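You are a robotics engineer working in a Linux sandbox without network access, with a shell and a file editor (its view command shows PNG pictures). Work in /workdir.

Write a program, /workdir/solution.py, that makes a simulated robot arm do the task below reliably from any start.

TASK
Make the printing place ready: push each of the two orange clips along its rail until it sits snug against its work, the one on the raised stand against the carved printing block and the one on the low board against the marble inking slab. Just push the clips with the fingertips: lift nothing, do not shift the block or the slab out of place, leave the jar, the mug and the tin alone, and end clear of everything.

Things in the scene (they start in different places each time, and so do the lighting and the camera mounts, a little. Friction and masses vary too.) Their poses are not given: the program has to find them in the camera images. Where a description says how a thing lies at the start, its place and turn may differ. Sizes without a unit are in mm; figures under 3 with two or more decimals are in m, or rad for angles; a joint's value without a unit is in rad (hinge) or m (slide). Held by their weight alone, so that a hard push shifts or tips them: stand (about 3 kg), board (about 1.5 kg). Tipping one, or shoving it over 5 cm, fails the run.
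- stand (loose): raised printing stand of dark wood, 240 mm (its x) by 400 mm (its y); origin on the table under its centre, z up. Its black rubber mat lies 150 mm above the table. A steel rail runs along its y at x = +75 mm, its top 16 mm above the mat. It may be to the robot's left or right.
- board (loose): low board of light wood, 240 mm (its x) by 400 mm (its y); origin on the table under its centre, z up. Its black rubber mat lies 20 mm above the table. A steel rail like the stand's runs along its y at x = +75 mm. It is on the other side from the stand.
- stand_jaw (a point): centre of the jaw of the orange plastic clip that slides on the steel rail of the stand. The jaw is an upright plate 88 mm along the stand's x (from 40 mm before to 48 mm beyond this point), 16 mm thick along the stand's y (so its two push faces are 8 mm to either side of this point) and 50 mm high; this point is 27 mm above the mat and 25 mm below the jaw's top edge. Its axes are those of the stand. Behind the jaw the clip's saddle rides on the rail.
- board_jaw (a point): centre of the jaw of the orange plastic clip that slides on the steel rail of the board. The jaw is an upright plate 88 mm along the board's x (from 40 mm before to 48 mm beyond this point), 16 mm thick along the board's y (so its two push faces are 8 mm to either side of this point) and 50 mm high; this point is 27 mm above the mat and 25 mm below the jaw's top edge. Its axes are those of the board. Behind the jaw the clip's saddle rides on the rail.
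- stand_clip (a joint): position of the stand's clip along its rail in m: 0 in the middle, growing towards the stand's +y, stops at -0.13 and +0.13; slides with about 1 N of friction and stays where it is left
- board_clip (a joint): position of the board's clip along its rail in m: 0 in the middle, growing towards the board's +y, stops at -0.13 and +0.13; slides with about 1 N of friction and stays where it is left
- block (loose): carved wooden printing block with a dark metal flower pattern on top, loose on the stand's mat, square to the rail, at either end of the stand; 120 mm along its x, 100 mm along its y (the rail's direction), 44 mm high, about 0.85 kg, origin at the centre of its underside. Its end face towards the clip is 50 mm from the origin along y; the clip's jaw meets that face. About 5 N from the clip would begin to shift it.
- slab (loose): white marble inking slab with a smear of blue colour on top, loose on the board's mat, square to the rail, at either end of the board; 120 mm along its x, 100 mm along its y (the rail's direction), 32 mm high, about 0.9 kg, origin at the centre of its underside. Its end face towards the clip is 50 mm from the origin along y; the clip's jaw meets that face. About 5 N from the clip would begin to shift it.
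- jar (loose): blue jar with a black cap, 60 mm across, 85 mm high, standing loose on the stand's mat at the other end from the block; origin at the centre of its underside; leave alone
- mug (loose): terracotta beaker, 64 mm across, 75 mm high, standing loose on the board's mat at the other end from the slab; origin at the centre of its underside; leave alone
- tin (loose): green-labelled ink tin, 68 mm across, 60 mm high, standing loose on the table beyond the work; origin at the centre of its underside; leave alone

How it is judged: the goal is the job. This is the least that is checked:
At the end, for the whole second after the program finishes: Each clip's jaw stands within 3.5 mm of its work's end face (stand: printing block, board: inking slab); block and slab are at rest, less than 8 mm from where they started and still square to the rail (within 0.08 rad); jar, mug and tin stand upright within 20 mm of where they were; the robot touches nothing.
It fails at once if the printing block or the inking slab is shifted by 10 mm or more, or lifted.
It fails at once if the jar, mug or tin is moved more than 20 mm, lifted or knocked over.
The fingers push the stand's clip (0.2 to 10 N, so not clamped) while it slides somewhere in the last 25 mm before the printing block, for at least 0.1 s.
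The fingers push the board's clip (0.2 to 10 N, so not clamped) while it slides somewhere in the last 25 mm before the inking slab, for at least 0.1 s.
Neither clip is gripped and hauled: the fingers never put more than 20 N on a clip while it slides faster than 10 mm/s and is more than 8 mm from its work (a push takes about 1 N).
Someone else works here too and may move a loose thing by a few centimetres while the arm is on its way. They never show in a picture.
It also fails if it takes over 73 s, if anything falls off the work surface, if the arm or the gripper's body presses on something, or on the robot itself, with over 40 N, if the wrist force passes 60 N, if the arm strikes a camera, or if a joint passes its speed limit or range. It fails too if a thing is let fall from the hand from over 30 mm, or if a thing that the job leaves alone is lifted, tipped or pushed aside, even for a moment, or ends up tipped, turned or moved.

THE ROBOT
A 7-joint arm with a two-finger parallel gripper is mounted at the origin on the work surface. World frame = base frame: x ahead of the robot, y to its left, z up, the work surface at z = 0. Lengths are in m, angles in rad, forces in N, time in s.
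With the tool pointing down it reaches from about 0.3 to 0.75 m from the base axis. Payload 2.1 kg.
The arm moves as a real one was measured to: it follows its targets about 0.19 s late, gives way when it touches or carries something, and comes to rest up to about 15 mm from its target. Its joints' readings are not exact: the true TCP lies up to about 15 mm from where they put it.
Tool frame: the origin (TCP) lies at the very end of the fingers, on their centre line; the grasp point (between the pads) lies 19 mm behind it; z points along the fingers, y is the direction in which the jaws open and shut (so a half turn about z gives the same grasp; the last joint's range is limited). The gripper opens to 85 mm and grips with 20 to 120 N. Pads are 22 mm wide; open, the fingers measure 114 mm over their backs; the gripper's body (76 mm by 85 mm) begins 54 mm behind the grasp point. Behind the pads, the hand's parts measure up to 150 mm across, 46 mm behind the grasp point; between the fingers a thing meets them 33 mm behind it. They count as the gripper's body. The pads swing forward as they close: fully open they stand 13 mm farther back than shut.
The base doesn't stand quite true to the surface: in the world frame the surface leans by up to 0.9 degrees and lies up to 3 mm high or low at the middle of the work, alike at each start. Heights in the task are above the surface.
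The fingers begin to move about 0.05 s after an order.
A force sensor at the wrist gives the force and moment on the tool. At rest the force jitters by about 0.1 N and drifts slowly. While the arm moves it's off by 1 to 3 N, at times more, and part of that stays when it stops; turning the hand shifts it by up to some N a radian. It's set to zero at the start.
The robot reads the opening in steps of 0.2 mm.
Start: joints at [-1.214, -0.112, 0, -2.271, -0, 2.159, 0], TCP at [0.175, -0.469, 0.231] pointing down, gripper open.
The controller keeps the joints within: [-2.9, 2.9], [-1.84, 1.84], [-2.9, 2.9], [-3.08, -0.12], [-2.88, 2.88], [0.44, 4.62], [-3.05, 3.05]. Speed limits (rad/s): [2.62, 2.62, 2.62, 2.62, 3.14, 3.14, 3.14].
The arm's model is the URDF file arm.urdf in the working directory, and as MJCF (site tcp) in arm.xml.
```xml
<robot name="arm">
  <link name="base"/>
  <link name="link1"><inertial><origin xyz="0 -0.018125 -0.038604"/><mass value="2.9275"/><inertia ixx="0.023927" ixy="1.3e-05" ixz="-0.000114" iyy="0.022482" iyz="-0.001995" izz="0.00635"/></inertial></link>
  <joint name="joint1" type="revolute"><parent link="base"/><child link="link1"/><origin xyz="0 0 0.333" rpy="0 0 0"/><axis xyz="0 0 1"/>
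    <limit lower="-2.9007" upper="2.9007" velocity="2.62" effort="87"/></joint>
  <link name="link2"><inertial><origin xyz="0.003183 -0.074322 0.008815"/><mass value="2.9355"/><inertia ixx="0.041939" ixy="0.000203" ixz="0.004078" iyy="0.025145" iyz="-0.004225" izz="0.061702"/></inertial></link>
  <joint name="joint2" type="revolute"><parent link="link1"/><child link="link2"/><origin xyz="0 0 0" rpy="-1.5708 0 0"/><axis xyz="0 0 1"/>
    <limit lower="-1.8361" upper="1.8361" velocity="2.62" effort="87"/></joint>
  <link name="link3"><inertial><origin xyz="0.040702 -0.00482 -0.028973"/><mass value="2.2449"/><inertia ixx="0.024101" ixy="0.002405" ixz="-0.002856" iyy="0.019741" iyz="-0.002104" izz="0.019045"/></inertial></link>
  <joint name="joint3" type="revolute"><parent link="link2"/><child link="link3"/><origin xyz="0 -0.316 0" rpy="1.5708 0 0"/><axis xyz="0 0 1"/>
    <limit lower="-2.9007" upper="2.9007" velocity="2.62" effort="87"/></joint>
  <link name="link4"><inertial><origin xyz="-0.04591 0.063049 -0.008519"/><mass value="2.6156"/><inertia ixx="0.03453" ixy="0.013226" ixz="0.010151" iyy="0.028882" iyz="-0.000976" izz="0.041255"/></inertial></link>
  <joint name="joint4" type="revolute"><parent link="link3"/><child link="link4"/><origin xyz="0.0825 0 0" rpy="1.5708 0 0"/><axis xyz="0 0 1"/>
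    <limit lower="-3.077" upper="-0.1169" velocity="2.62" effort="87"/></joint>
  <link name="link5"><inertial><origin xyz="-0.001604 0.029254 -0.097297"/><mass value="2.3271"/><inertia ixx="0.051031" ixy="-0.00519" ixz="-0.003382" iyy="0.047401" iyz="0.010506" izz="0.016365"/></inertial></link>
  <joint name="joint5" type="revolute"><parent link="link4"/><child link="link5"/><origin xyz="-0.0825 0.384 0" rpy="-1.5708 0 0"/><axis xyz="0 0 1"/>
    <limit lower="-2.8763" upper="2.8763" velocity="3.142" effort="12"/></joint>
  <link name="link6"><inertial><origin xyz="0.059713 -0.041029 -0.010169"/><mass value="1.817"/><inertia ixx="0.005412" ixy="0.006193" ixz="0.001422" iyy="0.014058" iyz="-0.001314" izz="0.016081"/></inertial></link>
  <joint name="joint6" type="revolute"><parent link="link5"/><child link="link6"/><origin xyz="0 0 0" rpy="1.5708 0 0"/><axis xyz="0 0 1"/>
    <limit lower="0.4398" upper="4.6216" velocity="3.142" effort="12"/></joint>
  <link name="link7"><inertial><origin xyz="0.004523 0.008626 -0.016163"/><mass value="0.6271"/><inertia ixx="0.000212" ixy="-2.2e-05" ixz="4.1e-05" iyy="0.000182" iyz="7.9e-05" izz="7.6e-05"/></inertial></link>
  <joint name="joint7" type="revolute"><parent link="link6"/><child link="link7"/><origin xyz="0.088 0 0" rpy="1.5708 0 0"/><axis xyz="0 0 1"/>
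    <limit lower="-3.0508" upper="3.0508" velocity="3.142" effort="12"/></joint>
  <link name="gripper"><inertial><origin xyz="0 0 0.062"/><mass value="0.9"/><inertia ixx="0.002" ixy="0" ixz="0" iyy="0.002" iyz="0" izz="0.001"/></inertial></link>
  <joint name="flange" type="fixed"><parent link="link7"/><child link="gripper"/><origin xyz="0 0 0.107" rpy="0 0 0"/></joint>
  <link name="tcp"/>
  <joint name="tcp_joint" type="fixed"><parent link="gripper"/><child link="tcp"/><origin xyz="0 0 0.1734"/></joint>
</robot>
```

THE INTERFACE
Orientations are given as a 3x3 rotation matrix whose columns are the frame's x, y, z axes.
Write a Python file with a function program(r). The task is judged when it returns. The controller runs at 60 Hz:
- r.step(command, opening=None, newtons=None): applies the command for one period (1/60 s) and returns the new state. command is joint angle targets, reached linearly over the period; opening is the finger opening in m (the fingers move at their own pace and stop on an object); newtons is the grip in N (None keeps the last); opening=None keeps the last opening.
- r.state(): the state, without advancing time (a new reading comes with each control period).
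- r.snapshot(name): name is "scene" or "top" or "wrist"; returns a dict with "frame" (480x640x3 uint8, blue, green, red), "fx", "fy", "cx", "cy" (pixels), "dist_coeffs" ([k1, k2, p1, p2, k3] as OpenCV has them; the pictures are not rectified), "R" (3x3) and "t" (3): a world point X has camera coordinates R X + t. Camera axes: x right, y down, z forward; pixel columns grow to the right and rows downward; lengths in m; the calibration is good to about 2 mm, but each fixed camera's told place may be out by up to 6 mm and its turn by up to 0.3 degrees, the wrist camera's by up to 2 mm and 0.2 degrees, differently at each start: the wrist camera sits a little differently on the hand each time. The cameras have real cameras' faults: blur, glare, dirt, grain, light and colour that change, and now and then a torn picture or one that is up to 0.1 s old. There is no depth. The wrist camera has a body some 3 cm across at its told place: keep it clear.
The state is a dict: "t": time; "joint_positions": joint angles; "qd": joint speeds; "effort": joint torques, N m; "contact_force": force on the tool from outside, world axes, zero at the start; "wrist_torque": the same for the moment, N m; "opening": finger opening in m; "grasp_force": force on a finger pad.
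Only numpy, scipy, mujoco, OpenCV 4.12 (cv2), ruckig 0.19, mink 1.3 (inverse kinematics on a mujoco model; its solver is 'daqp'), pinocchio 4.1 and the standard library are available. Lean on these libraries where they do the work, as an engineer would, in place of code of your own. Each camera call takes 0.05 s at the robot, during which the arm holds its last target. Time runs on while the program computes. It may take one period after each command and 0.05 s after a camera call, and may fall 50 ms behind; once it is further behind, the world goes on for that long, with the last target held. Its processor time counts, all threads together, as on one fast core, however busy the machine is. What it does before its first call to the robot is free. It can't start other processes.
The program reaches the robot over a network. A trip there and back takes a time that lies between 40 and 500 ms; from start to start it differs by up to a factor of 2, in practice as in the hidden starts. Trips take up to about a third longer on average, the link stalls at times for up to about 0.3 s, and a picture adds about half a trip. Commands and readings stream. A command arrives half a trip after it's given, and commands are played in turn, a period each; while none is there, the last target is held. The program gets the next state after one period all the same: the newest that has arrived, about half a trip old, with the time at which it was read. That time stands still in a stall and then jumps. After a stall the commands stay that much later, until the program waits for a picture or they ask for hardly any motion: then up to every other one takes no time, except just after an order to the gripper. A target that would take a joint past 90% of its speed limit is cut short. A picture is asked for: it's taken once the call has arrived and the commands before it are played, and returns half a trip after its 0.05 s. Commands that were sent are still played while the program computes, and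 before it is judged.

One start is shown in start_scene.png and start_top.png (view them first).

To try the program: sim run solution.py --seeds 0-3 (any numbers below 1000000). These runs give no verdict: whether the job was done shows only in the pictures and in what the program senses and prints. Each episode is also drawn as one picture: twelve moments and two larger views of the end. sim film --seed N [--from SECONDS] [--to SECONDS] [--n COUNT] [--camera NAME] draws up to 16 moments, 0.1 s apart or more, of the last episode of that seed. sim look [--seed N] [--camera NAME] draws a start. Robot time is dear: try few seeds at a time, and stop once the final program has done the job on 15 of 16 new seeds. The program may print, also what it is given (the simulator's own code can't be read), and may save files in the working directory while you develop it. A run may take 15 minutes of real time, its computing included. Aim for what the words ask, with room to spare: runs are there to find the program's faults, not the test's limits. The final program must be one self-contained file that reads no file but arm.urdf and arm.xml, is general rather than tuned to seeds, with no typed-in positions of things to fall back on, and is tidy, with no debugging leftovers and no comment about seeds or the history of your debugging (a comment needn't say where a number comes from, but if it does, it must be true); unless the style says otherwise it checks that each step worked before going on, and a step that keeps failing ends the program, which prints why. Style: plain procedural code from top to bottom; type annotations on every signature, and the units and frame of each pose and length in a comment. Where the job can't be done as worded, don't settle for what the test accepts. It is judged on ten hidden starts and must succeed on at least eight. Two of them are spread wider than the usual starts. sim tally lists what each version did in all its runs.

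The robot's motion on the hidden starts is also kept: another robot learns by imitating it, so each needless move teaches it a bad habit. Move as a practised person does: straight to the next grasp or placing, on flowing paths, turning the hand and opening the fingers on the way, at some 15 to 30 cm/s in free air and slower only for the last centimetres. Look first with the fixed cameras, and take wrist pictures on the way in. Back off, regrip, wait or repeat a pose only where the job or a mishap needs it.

```bash
cd /workdir; ls -la; cat arm.xml; sim --help; nproc
```

View /workdir/start_scene.png

View /workdir/start_top.png

```text
total 680
drwxr-xr-x  3 agent agent   4096 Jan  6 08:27 .
drwxr-xr-x 23 root  root    4096 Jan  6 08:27 ..
-rw-r--r--  1 agent agent   3548 Jan  1  1970 arm.urdf
-rw-r--r--  1 agent agent   2518 Jan  1  1970 arm.xml
drwxr-xr-x  2 agent agent   4096 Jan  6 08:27 pics
-rw-r--r--  1 agent agent 371287 Jan  1  1970 start_scene.png
-rw-r--r--  1 agent agent 299283 Jan  1  1970 start_top.png
<mujoco model="arm">
  <compiler angle="radian" eulerseq="XYZ"/>
  <worldbody>
    <body name="link1" pos="0 0 0.333" euler="0 0 0">
      <joint name="joint1" axis="0 0 1" range="-2.9007 2.9007" armature="0.175"/>
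      <inertial pos="0 -0.018125 -0.038604" mass="2.9275" fullinertia="0.023927 0.022482 0.00635 1.3e-05 -0.000114 -0.001995"/>
      <body name="link2" pos="0 0 0" euler="-1.5708 0 0">
        <joint name="joint2" axis="0 0 1" range="-1.8361 1.8361" armature="0.14"/>
        <inertial pos="0.003183 -0.074322 0.008815" mass="2.9355" fullinertia="0.041939 0.025145 0.061702 0.000203 0.004078 -0.004225"/>
        <body name="link3" pos="0 -0.316 0" euler="1.5708 0 0">
          <joint name="joint3" axis="0 0 1" range="-2.9007 2.9007" armature="0.111"/>
          <inertial pos="0.040702 -0.00482 -0.028973" mass="2.2449" fullinertia="0.024101 0.019741 0.019045 0.002405 -0.002856 -0.002104"/>
          <body name="link4" pos="0.0825 0 0" euler="1.5708 0 0">
            <joint name="joint4" axis="0 0 1" range="-3.077 -0.1169" armature="0.136"/>
            <inertial pos="-0.04591 0.063049 -0.008519" mass="2.6156" fullinertia="0.03453 0.028882 0.041255 0.013226 0.010151 -0.000976"/>
            <body name="link5" pos="-0.0825 0.384 0" euler="-1.5708 0 0">
              <joint name="joint5" axis="0 0 1" range="-2.8763 2.8763" armature="0.0451"/>
              <inertial pos="-0.001604 0.029254 -0.097297" mass="2.3271" fullinertia="0.051031 0.047401 0.016365 -0.00519 -0.003382 0.010506"/>
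              <body name="link6" pos="0 0 0" euler="1.5708 0 0">
                <joint name="joint6" axis="0 0 1" range="0.4398 4.6216" armature="0.0313"/>
                <inertial pos="0.059713 -0.041029 -0.010169" mass="1.817" fullinertia="0.005412 0.014058 0.016081 0.006193 0.001422 -0.001314"/>
                <body name="link7" pos="0.088 0 0" euler="1.5708 0 0">
                  <joint name="joint7" axis="0 0 1" range="-3.0508 3.0508" armature="0.0281"/>
                  <inertial pos="0.004523 0.008626 -0.016163" mass="0.6271" fullinertia="0.000212 0.000182 7.6e-05 -2.2e-05 4.1e-05 7.9e-05"/>
                  <body name="gripper" pos="0 0 0.107" euler="0 0 0">
                    <inertial pos="0 0 0.062" mass="0.9" diaginertia="0.002 0.002 0.001"/>
                    <site name="tcp" pos="0 0 0.1734"/>
                  </body>
                </body>
              </body>
            </body>
          </body>
        </body>
      </body>
    </body>
  </worldbody>
</mujoco>usage: sim [-h] {run,look,film,tally} ...

positional arguments:
  {run,look,film,tally}

options:
  -h, --help            show this help message and exit
4
```

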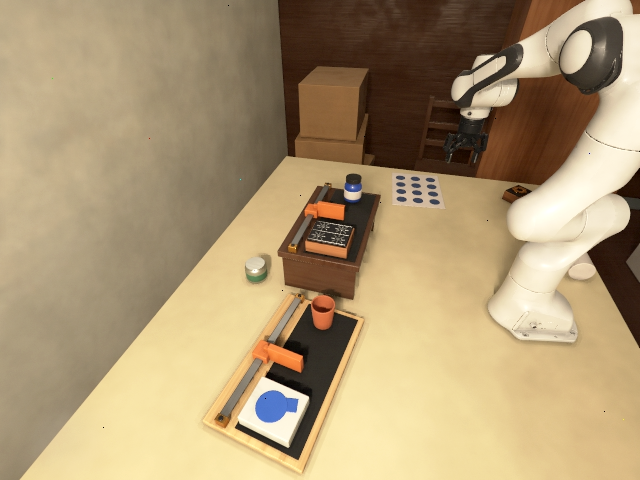

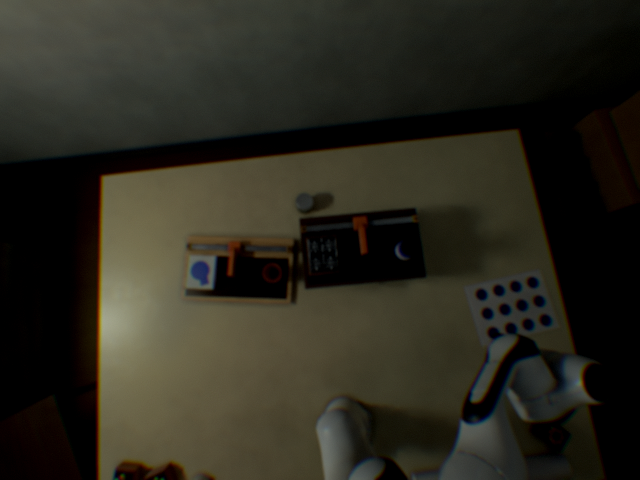

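```bash
cd /workdir; sim run --help; sim look --help; sim film --help; sim tally; ls pics; python -c "import matplotlib; print(matplotlib.__version__)"; python --version
```

```bash
cd /workdir; time sim look --seed 1; sim look --seed 1 --camera wrist; ls pics
```

```text
usage: sim run [-h] [--seeds SEEDS] [--film] program

positional arguments:
  program

options:
  -h, --help     show this help message and exit
  --seeds SEEDS
  --film
usage: sim look [-h] [--seed SEED] [--camera CAMERA]

options:
  -h, --help       show this help message and exit
  --seed SEED
  --camera CAMERA
usage: sim film [-h] [--seed SEED] [--from START] [--to STOP] [--n N]
                [--camera CAMERA]

options:
  -h, --help       show this help message and exit
  --seed SEED
  --from START
  --to STOP
  --n N
  --camera CAMERA
no runs yet
Python 3.13.15
Traceback (most recent call last):
  File "<string>", line 1, in <module>
    import matplotlib; print(matplotlib.__version__)
    ^^^^^^^^^^^^^^^^^
ModuleNotFoundError: No module named 'matplotlib'
```

```text
picture: /workdir/pics/look_1.png
picture: /workdir/pics/look_2.png
look_1.png
look_2.png

real	0m3.071s
user	0m0.036s
sys	0m0.011s
```

View /workdir/pics/look_1.png

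View /workdir/pics/look_2.png

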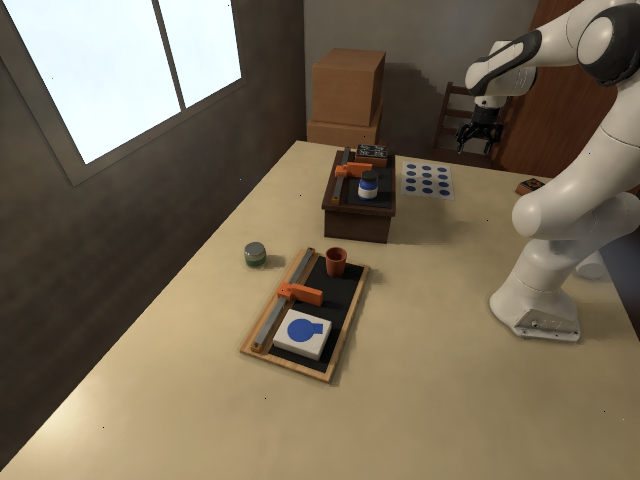

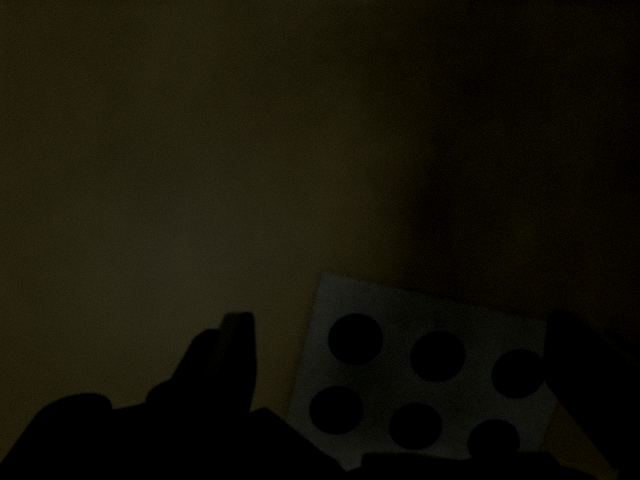

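```bash
cd /workdir; mkdir -p data; cat > grab.py <<'E'
import pickle, time, os, numpy as np
def program(r):
    out=[]
    for n in ["scene","top","wrist","scene","top"]:
        t0=r.state()['t']
        s=r.snapshot(n); s['name']=n; s['state']=r.state(); out.append(s)
        print(n,t0,r.state()['t'])
    for s in out[:3]:
        print({k:(np.round(v,4).tolist()) for k,v in s.items() if k not in('frame','name','state')}, -s['R'].T@s['t'])
    print(r.state())
    k=len(os.listdir('/workdir/data'))
    pickle.dump(out,open('/workdir/data/g%d.pkl'%time.time_ns(),'wb'))
E
time sim run grab.py --seeds 0-7; ls data pics
```

```text
seed 0: ran (1.92 s)
  peaks (forces smoothed over 0.04 s; joint_speed as a share of its limit): {'wrist_N': 0.06, 'joint_speed': 0.0}
  printed:
    scene 0.0 0.1
    top 0.1 0.2083
    wrist 0.2083 0.35
    scene 0.35 0.475
    top 0.475 0.5917
    {'fx': 332.1778, 'fy': 332.1778, 'cx': 319.5, 'cy': 239.5, 'dist_coeffs': [0.001, -0.0002, 0.0, 0.0, 0.0], 'R': [[-0.9532, -0.3022, 0.0019], [-0.1993, 0.624, -0.7556], [0.2272, -0.7206, -0.6551]], 't': [0.5536, 0.1982, 0.989]} [0.34254285 0.75629325 0.79661496]
    {'fx': 334.0, 'fy': 334.0, 'cx': 324.9286, 'cy': 240.9286, 'dist_coeffs': [-0.0207, 0.0, 0.0, 0.0, 0.0], 'R': [[-0.0258, -0.9996, 0.0068], [-0.9769, 0.0237, -0.2123], [0.2121, -0.0122, -0.9772]], 't': [0.0046, 0.6094, 1.1384]} [0.35407853 0.00402227 1.2417554 ]
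    {'fx': 487.6533, 'fy': 487.6533, 'cx': 324.0067, 'cy': 237.1533, 'dist_coeffs': [0.0, 0.0, 0.0, 0.0, 0.0], 'R': [[0.9367, 0.3501, -0.0002], [0.338, -0.9042, 0.2613], [0.0913, -0.2448, -0.9653]], 't': [0.0238, -0.5173, 0.2483]} [ 0.12987014 -0.41525605  0.37487156]
    {'t': 0.5917, 'joint_positions': array([-1.21401470e+00, -1.12456703e-01,  7.20507726e-04, -2.27003132e+00,
            2.23650116e-05,  2.15924040e+00, -7.50796842e-06]), 'qd': array([-6.88848163e-05,  1.14873081e-03,  7.51367101e-04,  2.85688501e-04,
           -6.73881291e-04,  3.59702958e-04,  1.62758029e-04]), 'effort': array([-1.88739878e-01, -2.68549601e+01, -2.83959019e-01,  2.24619549e+01,
            6.57636457e-01,  2.29117272e+00,  1.87114337e-03]), 'contact_force': array([-0.12749531,  0.16624633, -0.13341641]), 'wrist_torque': array([-0.0027229 ,  0.001596  , -0.00354111]), 'grasp_force': 0.0, 'opening': 0.08543200000000001}
seed 1: ran (2.02 s)
  peaks (forces smoothed over 0.04 s; joint_speed as a share of its limit): {'wrist_N': 0.06, 'joint_speed': 0.0}
  printed:
    scene 0.0 0.1083
    top 0.1083 0.2583
    wrist 0.2583 0.4083
    scene 0.4083 0.5417
    top 0.5417 0.7
    {'fx': 332.1778, 'fy': 332.1778, 'cx': 319.5, 'cy': 239.5, 'dist_coeffs': [0.001, -0.0002, 0.0, 0.0, 0.0], 'R': [[-0.9494, -0.314, -0.0006], [-0.2037, 0.6172, -0.76], [0.239, -0.7214, -0.6499]], 't': [0.5592, 0.1935, 0.9402]} [0.3455944  0.73452503 0.7584601 ]
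    {'fx': 334.0, 'fy': 334.0, 'cx': 324.9286, 'cy': 240.9286, 'dist_coeffs': [-0.0207, 0.0, 0.0, 0.0, 0.0], 'R': [[-0.0403, -0.9992, -0.0006], [-0.9747, 0.0394, -0.22], [0.2199, -0.0083, -0.9755]], 't': [0.0291, 0.6052, 1.1578]} [0.33643118 0.01478889 1.2625974 ]
    {'fx': 487.6533, 'fy': 487.6533, 'cx': 324.0067, 'cy': 237.1533, 'dist_coeffs': [0.0, 0.0, 0.0, 0.0, 0.0], 'R': [[0.9367, 0.3501, -0.0002], [0.338, -0.9042, 0.2613], [0.0913, -0.2448, -0.9653]], 't': [0.0238, -0.5173, 0.2483]} [ 0.12987068 -0.41525593  0.37487202]
    {'t': 0.7, 'joint_positions': array([-1.21401309e+00, -1.12447512e-01,  7.37575641e-04, -2.27000829e+00,
           -1.61614775e-05,  2.15922471e+00, -3.16530256e-05]), 'qd': array([-0.00105395, -0.00082958,  0.00041946,  0.00015476, -0.00039084,
           -0.00033525,  0.00059919]), 'effort': array([-1.71190657e-01, -2.68273932e+01, -2.95800065e-01,  2.24362302e+01,
            6.51870531e-01,  2.29361125e+00, -2.11084799e-02]), 'contact_force': array([ 1.24662321e-04,  2.35551853e-01, -4.18710331e-02]), 'wrist_torque': array([ 0.00117766, -0.00499363,  0.00283967]), 'grasp_force': 0.0, 'opening': 0.08543200000000001}
seed 2: ran (2.02 s)
  peaks (forces smoothed over 0.04 s; joint_speed as a share of its limit): {'wrist_N': 0.06, 'joint_speed': 0.0}
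  printed:
    scene 0.0 0.2167
    top 0.2167 0.3333
    wrist 0.3333 0.4583
    scene 0.4583 0.575
    top 0.575 0.6917
    {'fx': 332.1778, 'fy': 332.1778, 'cx': 319.5, 'cy': 239.5, 'dist_coeffs': [0.001, -0.0002, 0.0, 0.0, 0.0], 'R': [[-0.9629, -0.2684, -0.0284], [-0.1512, 0.6236, -0.7669], [0.2235, -0.7342, -0.6411]], 't': [0.5753, 0.1794, 0.9804]} [0.36194692 0.76231869 0.78245836]
    {'fx': 334.0, 'fy': 334.0, 'cx': 324.9286, 'cy': 240.9286, 'dist_coeffs': [-0.0207, 0.0, 0.0, 0.0, 0.0], 'R': [[-0.1063, -0.9943, 0.0108], [-0.9707, 0.1014, -0.2177], [0.2154, -0.0336, -0.9759]], 't': [0.0549, 0.6105, 1.1635]} [0.34782503 0.03179301 1.2678265 ]
    {'fx': 487.6533, 'fy': 487.6533, 'cx': 324.0067, 'cy': 237.1533, 'dist_coeffs': [0.0, 0.0, 0.0, 0.0, 0.0], 'R': [[0.9367, 0.3501, -0.0002], [0.338, -0.9042, 0.2613], [0.0913, -0.2448, -0.9653]], 't': [0.0238, -0.5173, 0.2483]} [ 0.12987129 -0.41525598  0.37487244]
    {'t': 0.6917, 'joint_positions': array([-1.21398182e+00, -1.12476697e-01,  7.11865630e-04, -2.27002070e+00,
           -7.12791711e-06,  2.15925118e+00,  1.12113565e-05]), 'qd': array([ 5.42858118e-04,  7.80421205e-04, -7.70659354e-04,  8.22237956e-05,
            7.86016526e-05,  7.42442511e-04, -3.41462404e-04]), 'effort': array([-1.51842948e-01, -2.68616565e+01, -3.11689191e-01,  2.24929586e+01,
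            6.49026964e-01,  2.31062626e+00, -2.60437090e-02]), 'contact_force': array([ 0.08650205,  0.09215113, -0.12436569]), 'wrist_torque': array([ 0.00070943, -0.00413977,  0.00068945]), 'grasp_force': 0.0, 'opening': 0.08543200000000001}
seed 3: ran (1.97 s)
  peaks (forces smoothed over 0.04 s; joint_speed as a share of its limit): {'wrist_N': 0.06, 'joint_speed': 0.0}
  printed:
    scene 0.0 0.1083
    top 0.1083 0.2417
    wrist 0.2417 0.375
    scene 0.375 0.5
    top 0.5 0.6417
    {'fx': 332.1778, 'fy': 332.1778, 'cx': 319.5, 'cy': 239.5, 'dist_coeffs': [0.001, -0.0002, 0.0, 0.0, 0.0], 'R': [[-0.9565, -0.2917, -0.0091], [-0.1825, 0.622, -0.7615], [0.2278, -0.7267, -0.6481]], 't': [0.5705, 0.1982, 0.9685]} [0.36116168 0.74689041 0.78387096]
    {'fx': 334.0, 'fy': 334.0, 'cx': 324.9286, 'cy': 240.9286, 'dist_coeffs': [-0.0207, 0.0, 0.0, 0.0, 0.0], 'R': [[0.0231, -0.9997, 0.0033], [-0.9823, -0.0233, -0.1856], [0.1856, 0.0011, -0.9826]], 't': [0.0025, 0.5904, 1.1799]} [0.36084778 0.01500431 1.26898026]
    {'fx': 487.6533, 'fy': 487.6533, 'cx': 324.0067, 'cy': 237.1533, 'dist_coeffs': [0.0, 0.0, 0.0, 0.0, 0.0], 'R': [[0.9367, 0.3501, -0.0002], [0.338, -0.9042, 0.2613], [0.0913, -0.2448, -0.9653]], 't': [0.0238, -0.5173, 0.2483]} [ 0.1298705  -0.41525618  0.37487185]
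    {'t': 0.6417, 'joint_positions': array([-1.21398973e+00, -1.12450971e-01,  7.12344671e-04, -2.27002768e+00,
           -9.51455569e-06,  2.15919030e+00, -5.41982164e-06]), 'qd': array([ 1.13429142e-03, -1.25384539e-04, -1.72282365e-04,  3.41068173e-05,
            8.26601090e-04,  1.13830851e-04,  3.19342372e-04]), 'effort': array([ -0.16976213, -26.86073326,  -0.27748307,  22.47266264,
             0.64574669,   2.27690639,  -0.04285026]), 'contact_force': array([-0.01422264,  0.03646103, -0.14373453]), 'wrist_torque': array([-2.99636868e-05,  2.93709952e-03,  1.94929695e-03]), 'grasp_force': 0.0, 'opening': 0.08543200000000001}
seed 4: ran (1.88 s)
  peaks (forces smoothed over 0.04 s; joint_speed as a share of its limit): {'wrist_N': 0.06, 'joint_speed': 0.0}
  printed:
    scene 0.0 0.1
    top 0.1 0.2083
    wrist 0.2083 0.325
    scene 0.325 0.45
    top 0.45 0.5667
    {'fx': 332.1778, 'fy': 332.1778, 'cx': 319.5, 'cy': 239.5, 'dist_coeffs': [0.001, -0.0002, 0.0, 0.0, 0.0], 'R': [[-0.9634, -0.2679, -0.0102], [-0.1657, 0.6246, -0.7632], [0.2108, -0.7335, -0.6461]], 't': [0.5604, 0.175, 0.9967]} [0.35873628 0.77196881 0.78326261]
    {'fx': 334.0, 'fy': 334.0, 'cx': 324.9286, 'cy': 240.9286, 'dist_coeffs': [-0.0207, 0.0, 0.0, 0.0, 0.0], 'R': [[0.0882, -0.996, 0.0136], [-0.9714, -0.089, -0.2203], [0.2206, 0.0063, -0.9753]], 't': [-0.0452, 0.6069, 1.1604]} [0.33746395 0.00171797 1.26611453]
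    {'fx': 487.6533, 'fy': 487.6533, 'cx': 324.0067, 'cy': 237.1533, 'dist_coeffs': [0.0, 0.0, 0.0, 0.0, 0.0], 'R': [[0.9367, 0.3501, -0.0002], [0.338, -0.9042, 0.2613], [0.0913, -0.2448, -0.9653]], 't': [0.0238, -0.5173, 0.2483]} [ 0.12987071 -0.41525572  0.37487196]
    {'t': 0.5667, 'joint_positions': array([-1.21403118e+00, -1.12439574e-01,  7.12074822e-04, -2.27002893e+00,
           -2.34937878e-05,  2.15923533e+00,  7.29134509e-06]), 'qd': array([ 5.16741363e-04, -6.18517001e-05, -3.65880405e-04,  7.94472940e-04,
            6.50118753e-04, -3.56068344e-04,  5.42512583e-04]), 'effort': array([-1.22488156e-01, -2.68293640e+01, -2.70732097e-01,  2.25133955e+01,
            6.23148859e-01,  2.27753334e+00,  7.44140295e-03]), 'contact_force': array([-0.14012199,  0.06699326, -0.09296068]), 'wrist_torque': array([0.01314713, 0.00345493, 0.00154879]), 'grasp_force': 0.0, 'opening': 0.08543200000000001}
seed 5: ran (2.23 s)
  peaks (forces smoothed over 0.04 s; joint_speed as a share of its limit): {'wrist_N': 0.06, 'joint_speed': 0.0}
  printed:
    scene 0.0 0.1083
    top 0.1083 0.4583
    wrist 0.4583 0.6167
    scene 0.6167 0.75
    top 0.75 0.8917
    {'fx': 332.1778, 'fy': 332.1778, 'cx': 319.5, 'cy': 239.5, 'dist_coeffs': [0.001, -0.0002, 0.0, 0.0, 0.0], 'R': [[-0.9397, -0.3415, 0.0177], [-0.2304, 0.5942, -0.7706], [0.2526, -0.7282, -0.6371]], 't': [0.5681, 0.2415, 0.9522]} [0.34896927 0.74395828 0.78264534]
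    {'fx': 334.0, 'fy': 334.0, 'cx': 324.9286, 'cy': 240.9286, 'dist_coeffs': [-0.0207, 0.0, 0.0, 0.0, 0.0], 'R': [[-0.1088, -0.9941, 0.0056], [-0.972, 0.1052, -0.21], [0.2082, -0.0283, -0.9777]], 't': [0.0571, 0.5972, 1.1543]} [0.3464449  0.026549   1.25361715]
    {'fx': 487.6533, 'fy': 487.6533, 'cx': 324.0067, 'cy': 237.1533, 'dist_coeffs': [0.0, 0.0, 0.0, 0.0, 0.0], 'R': [[0.9367, 0.3501, -0.0002], [0.338, -0.9042, 0.2613], [0.0913, -0.2448, -0.9653]], 't': [0.0238, -0.5173, 0.2483]} [ 0.12987087 -0.41525613  0.3748722 ]
    {'t': 0.8917, 'joint_positions': array([-1.21399142e+00, -1.12461832e-01,  7.46061015e-04, -2.27001523e+00,
           -1.86116518e-05,  2.15923659e+00, -6.23749398e-06]), 'qd': array([-0.00059395,  0.00027108,  0.00093045,  0.00099371, -0.00069588,
            0.00111761, -0.00038778]), 'effort': array([-1.36375808e-01, -2.68304198e+01, -3.26592653e-01,  2.24728619e+01,
            6.20976617e-01,  2.27366296e+00, -1.75111055e-02]), 'contact_force': array([ 0.08873305, -0.11605723, -0.05549437]), 'wrist_torque': array([0.00027655, 0.00056885, 0.00780348]), 'grasp_force': 0.0, 'opening': 0.08543200000000001}
seed 6: ran (1.99 s)
  peaks (forces smoothed over 0.04 s; joint_speed as a share of its limit): {'wrist_N': 0.06, 'joint_speed': 0.0}
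  printed:
    scene 0.0 0.1083
    top 0.1083 0.2667
    wrist 0.2667 0.4
    scene 0.4 0.525
    top 0.525 0.6583
    {'fx': 332.1778, 'fy': 332.1778, 'cx': 319.5, 'cy': 239.5, 'dist_coeffs': [0.001, -0.0002, 0.0, 0.0, 0.0], 'R': [[-0.9493, -0.3143, -0.0035], [-0.2028, 0.6211, -0.757], [0.2401, -0.7179, -0.6534]], 't': [0.5654, 0.2012, 0.9718]} [0.34425543 0.75042589 0.7892215 ]
    {'fx': 334.0, 'fy': 334.0, 'cx': 324.9286, 'cy': 240.9286, 'dist_coeffs': [-0.0207, 0.0, 0.0, 0.0, 0.0], 'R': [[0.0125, -0.9998, 0.013], [-0.9805, -0.0148, -0.1962], [0.1963, -0.0103, -0.9805]], 't': [-0.0205, 0.6128, 1.1586]} [3.73593842e-01 5.75470303e-04 1.25644995e+00]
    {'fx': 487.6533, 'fy': 487.6533, 'cx': 324.0067, 'cy': 237.1533, 'dist_coeffs': [0.0, 0.0, 0.0, 0.0, 0.0], 'R': [[0.9367, 0.3501, -0.0002], [0.338, -0.9042, 0.2613], [0.0913, -0.2448, -0.9653]], 't': [0.0238, -0.5173, 0.2483]} [ 0.12987064 -0.41525607  0.374872  ]
    {'t': 0.6583, 'joint_positions': array([-1.21402234e+00, -1.12447037e-01,  7.42938858e-04, -2.27005095e+00,
           -6.11047365e-07,  2.15921726e+00,  7.19626620e-06]), 'qd': array([-6.20701440e-05, -2.19966688e-04, -5.27815973e-04,  4.70779289e-04,
           -2.23993872e-04,  8.74949931e-05, -1.79579987e-04]), 'effort': array([ -0.16020545, -26.8425063 ,  -0.26771389,  22.52907643,
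             0.64287869,   2.27086129,  -0.03720076]), 'contact_force': array([ 0.14657018,  0.04055555, -0.00609386]), 'wrist_torque': array([ 0.00147321, -0.00123347, -0.01080959]), 'grasp_force': 0.0, 'opening': 0.08543200000000001}
seed 7: ran (2.04 s)
  peaks (forces smoothed over 0.04 s; joint_speed as a share of its limit): {'wrist_N': 0.06, 'joint_speed': 0.0}
  printed:
    scene 0.0 0.1167
    top 0.1167 0.2667
    wrist 0.2667 0.4083
    scene 0.4083 0.5667
    top 0.5667 0.7083
    {'fx': 332.1778, 'fy': 332.1778, 'cx': 319.5, 'cy': 239.5, 'dist_coeffs': [0.001, -0.0002, 0.0, 0.0, 0.0], 'R': [[-0.9528, -0.3027, -0.0227], [-0.1742, 0.6068, -0.7755], [0.2485, -0.735, -0.6309]], 't': [0.562, 0.1981, 0.9372]} [0.33705474 0.73875103 0.75770216]
    {'fx': 334.0, 'fy': 334.0, 'cx': 324.9286, 'cy': 240.9286, 'dist_coeffs': [-0.0207, 0.0, 0.0, 0.0, 0.0], 'R': [[0.1092, -0.9939, 0.017], [-0.9684, -0.1102, -0.2239], [0.2244, 0.008, -0.9745]], 't': [-0.0524, 0.6025, 1.14]} [0.33333506 0.00521406 1.2466804 ]
    {'fx': 487.6533, 'fy': 487.6533, 'cx': 324.0067, 'cy': 237.1533, 'dist_coeffs': [0.0, 0.0, 0.0, 0.0, 0.0], 'R': [[0.9367, 0.3501, -0.0002], [0.338, -0.9042, 0.2613], [0.0913, -0.2448, -0.9653]], 't': [0.0238, -0.5173, 0.2483]} [ 0.12987115 -0.41525587  0.37487238]
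    {'t': 0.7083, 'joint_positions': array([-1.21400860e+00, -1.12446434e-01,  7.37045304e-04, -2.27001633e+00,
           -3.30075690e-06,  2.15920735e+00, -1.83243715e-06]), 'qd': array([-1.12922310e-03,  9.22255188e-04, -5.01803794e-04,  1.04964230e-03,
            4.75751631e-04, -8.14573563e-05,  1.61840933e-04]), 'effort': array([-1.70309485e-01, -2.68676814e+01, -3.45643029e-01,  2.24890225e+01,
            6.92577492e-01,  2.34197632e+00,  1.07572517e-02]), 'contact_force': array([-0.03153116,  0.10659425,  0.14665463]), 'wrist_torque': array([ 0.01159058,  0.00047186, -0.00065362]), 'grasp_force': 0.0, 'opening': 0.08543200000000001}
8 run
data:
g1799224155086860354.pkl
g1799224155544181961.pkl
g1799224155662559255.pkl
g1799224155746286645.pkl
g1799224161675070156.pkl
g1799224162520093700.pkl
g1799224162551522583.pkl
g1799224162617816130.pkl

pics:
look_1.png
look_2.png

real	0m13.974s
user	0m0.029s
sys	0m0.013s
```

```bash
cd /workdir; cat > mont.py <<'E'
import pickle,glob,cv2,numpy as np
ty={.5536:0,.5592:1,.5753:2,.5705:3,.5604:4,.5681:5,.5654:6,.562:7}
import os
for f in glob.glob('data/g1*.pkl'):
    d=pickle.load(open(f,'rb')); os.rename(f,'data/s%d.pkl'%ty[round(float(d[0]['t'][0]),4)])
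D=[pickle.load(open('data/s%d.pkl'%i,'rb')) for i in range(8)]
for k,n in enumerate(['scene','top','wrist']):
    ims=[d[k]['frame'] for d in D]
    if n=='scene': ims=[i[100:480,140:500] for i in ims]
    if n=='top': ims=[cv2.resize(i[150:380,120:500],None,fx=1.25,fy=1.25) for i in ims]
    if n=='wrist': ims=[cv2.resize(i,None,fx=.6,fy=.6) for i in ims]
    cv2.imwrite('m_%s.png'%n,np.vstack([np.hstack(ims[:4]),np.hstack(ims[4:])]))
E
python mont.py
```

View /workdir/m_scene.png

View /workdir/m_top.png

View /workdir/m_wrist.png

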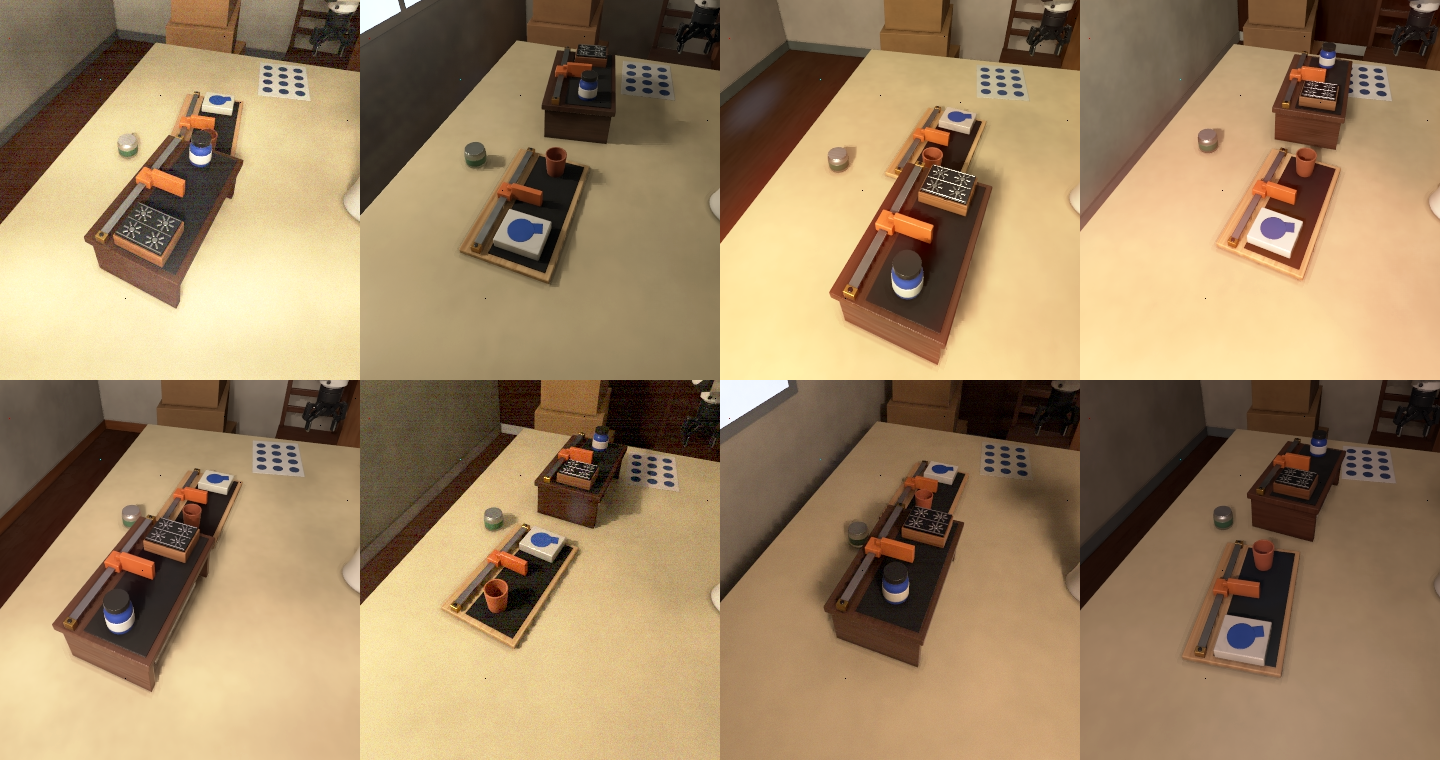

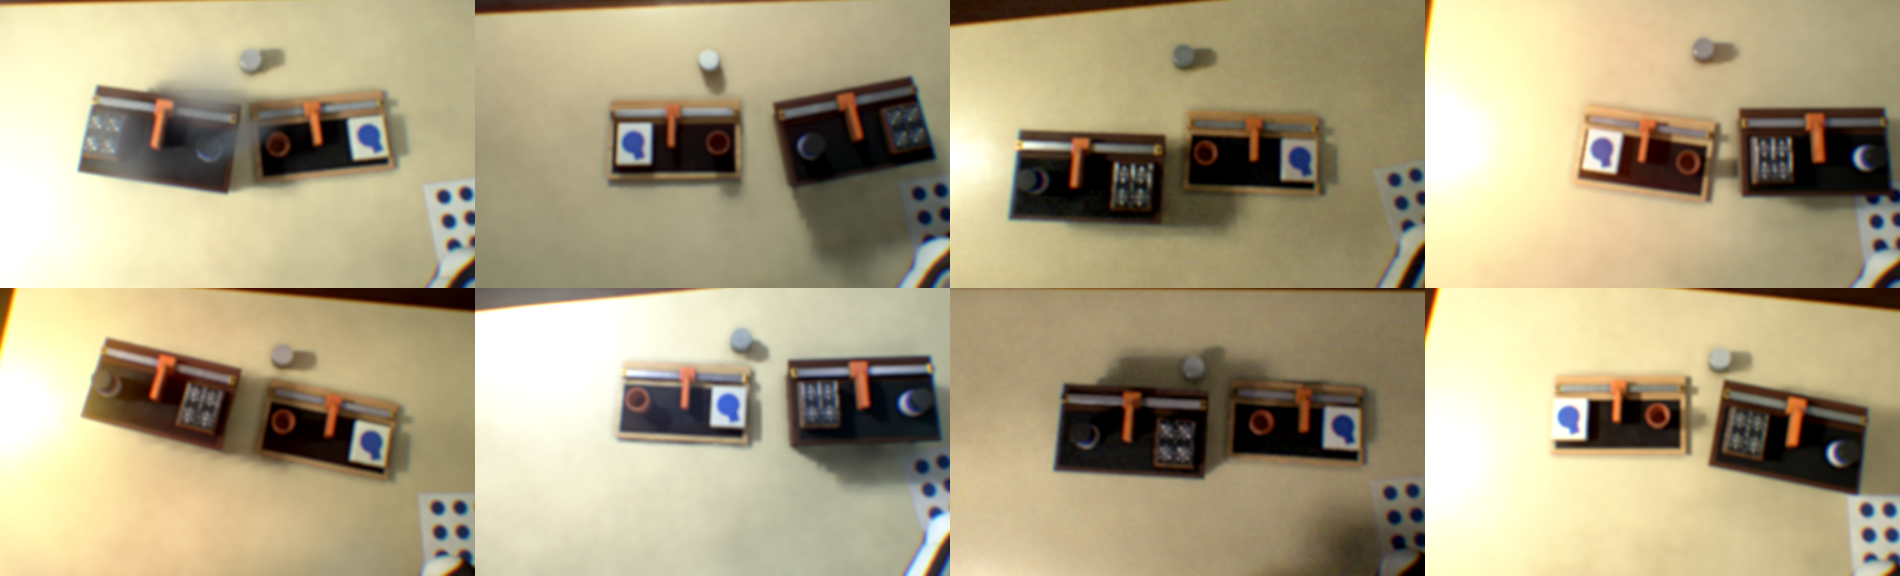

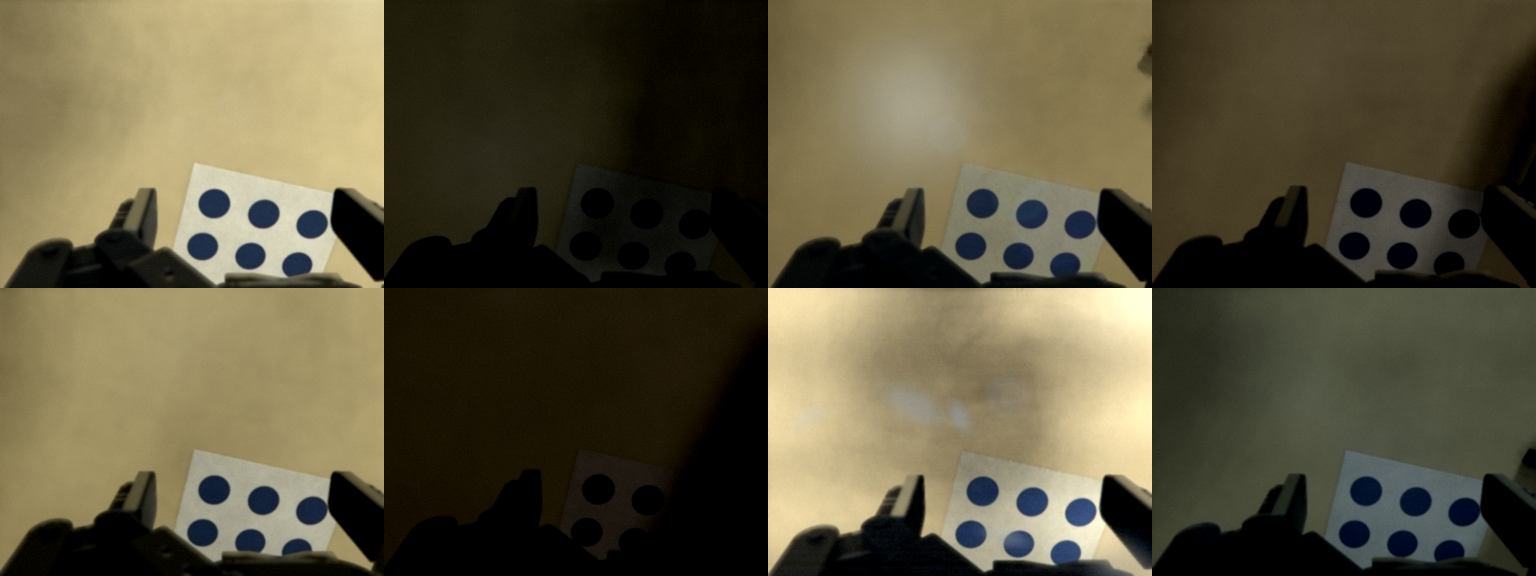

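```bash
cd /workdir; cat > util.py <<'E'
import pickle,cv2,numpy as np
def proj(s,P):
    c=P@s['R'].T+s['t']; x=c[...,0]/c[...,2]; y=c[...,1]/c[...,2]
    k=s['dist_coeffs']; r2=x*x+y*y; d=1+k[0]*r2+k[1]*r2*r2
    return np.stack([s['fx']*x*d+s['cx'],s['fy']*y*d+s['cy']],-1)
def ortho(s,z,pose=(0.55,0,0),hx=.25,hy=.6,res=.001):
    X,Y=np.meshgrid(np.arange(hx,-hx,-res),np.arange(hy,-hy,-res),indexing='ij')
    c,sn=np.cos(pose[2]),np.sin(pose[2])
    P=np.stack([pose[0]+c*X-sn*Y,pose[1]+sn*X+c*Y,0*X+z],-1)
    uv=proj(s,P).astype(np.float32)
    return cv2.remap(s['frame'],uv[...,0],uv[...,1],cv2.INTER_CUBIC)
E
python -c "
from util import *
d=pickle.load(open('data/s2.pkl','rb'));e=pickle.load(open('data/s3.pkl','rb'))
a=cv2.resize(d[0]['frame'][200:470,240:430],None,fx=4,fy=4,interpolation=cv2.INTER_CUBIC)
b=cv2.resize(e[0]['frame'][120:390,260:450],None,fx=4,fy=4,interpolation=cv2.INTER_CUBIC)
cv2.imwrite('a.png',np.hstack([a,b]))
cv2.imwrite('b.png',np.vstack([ortho(d[0],.15),ortho(d[1],.15)]))
"
```

View /workdir/a.png

View /workdir/b.png

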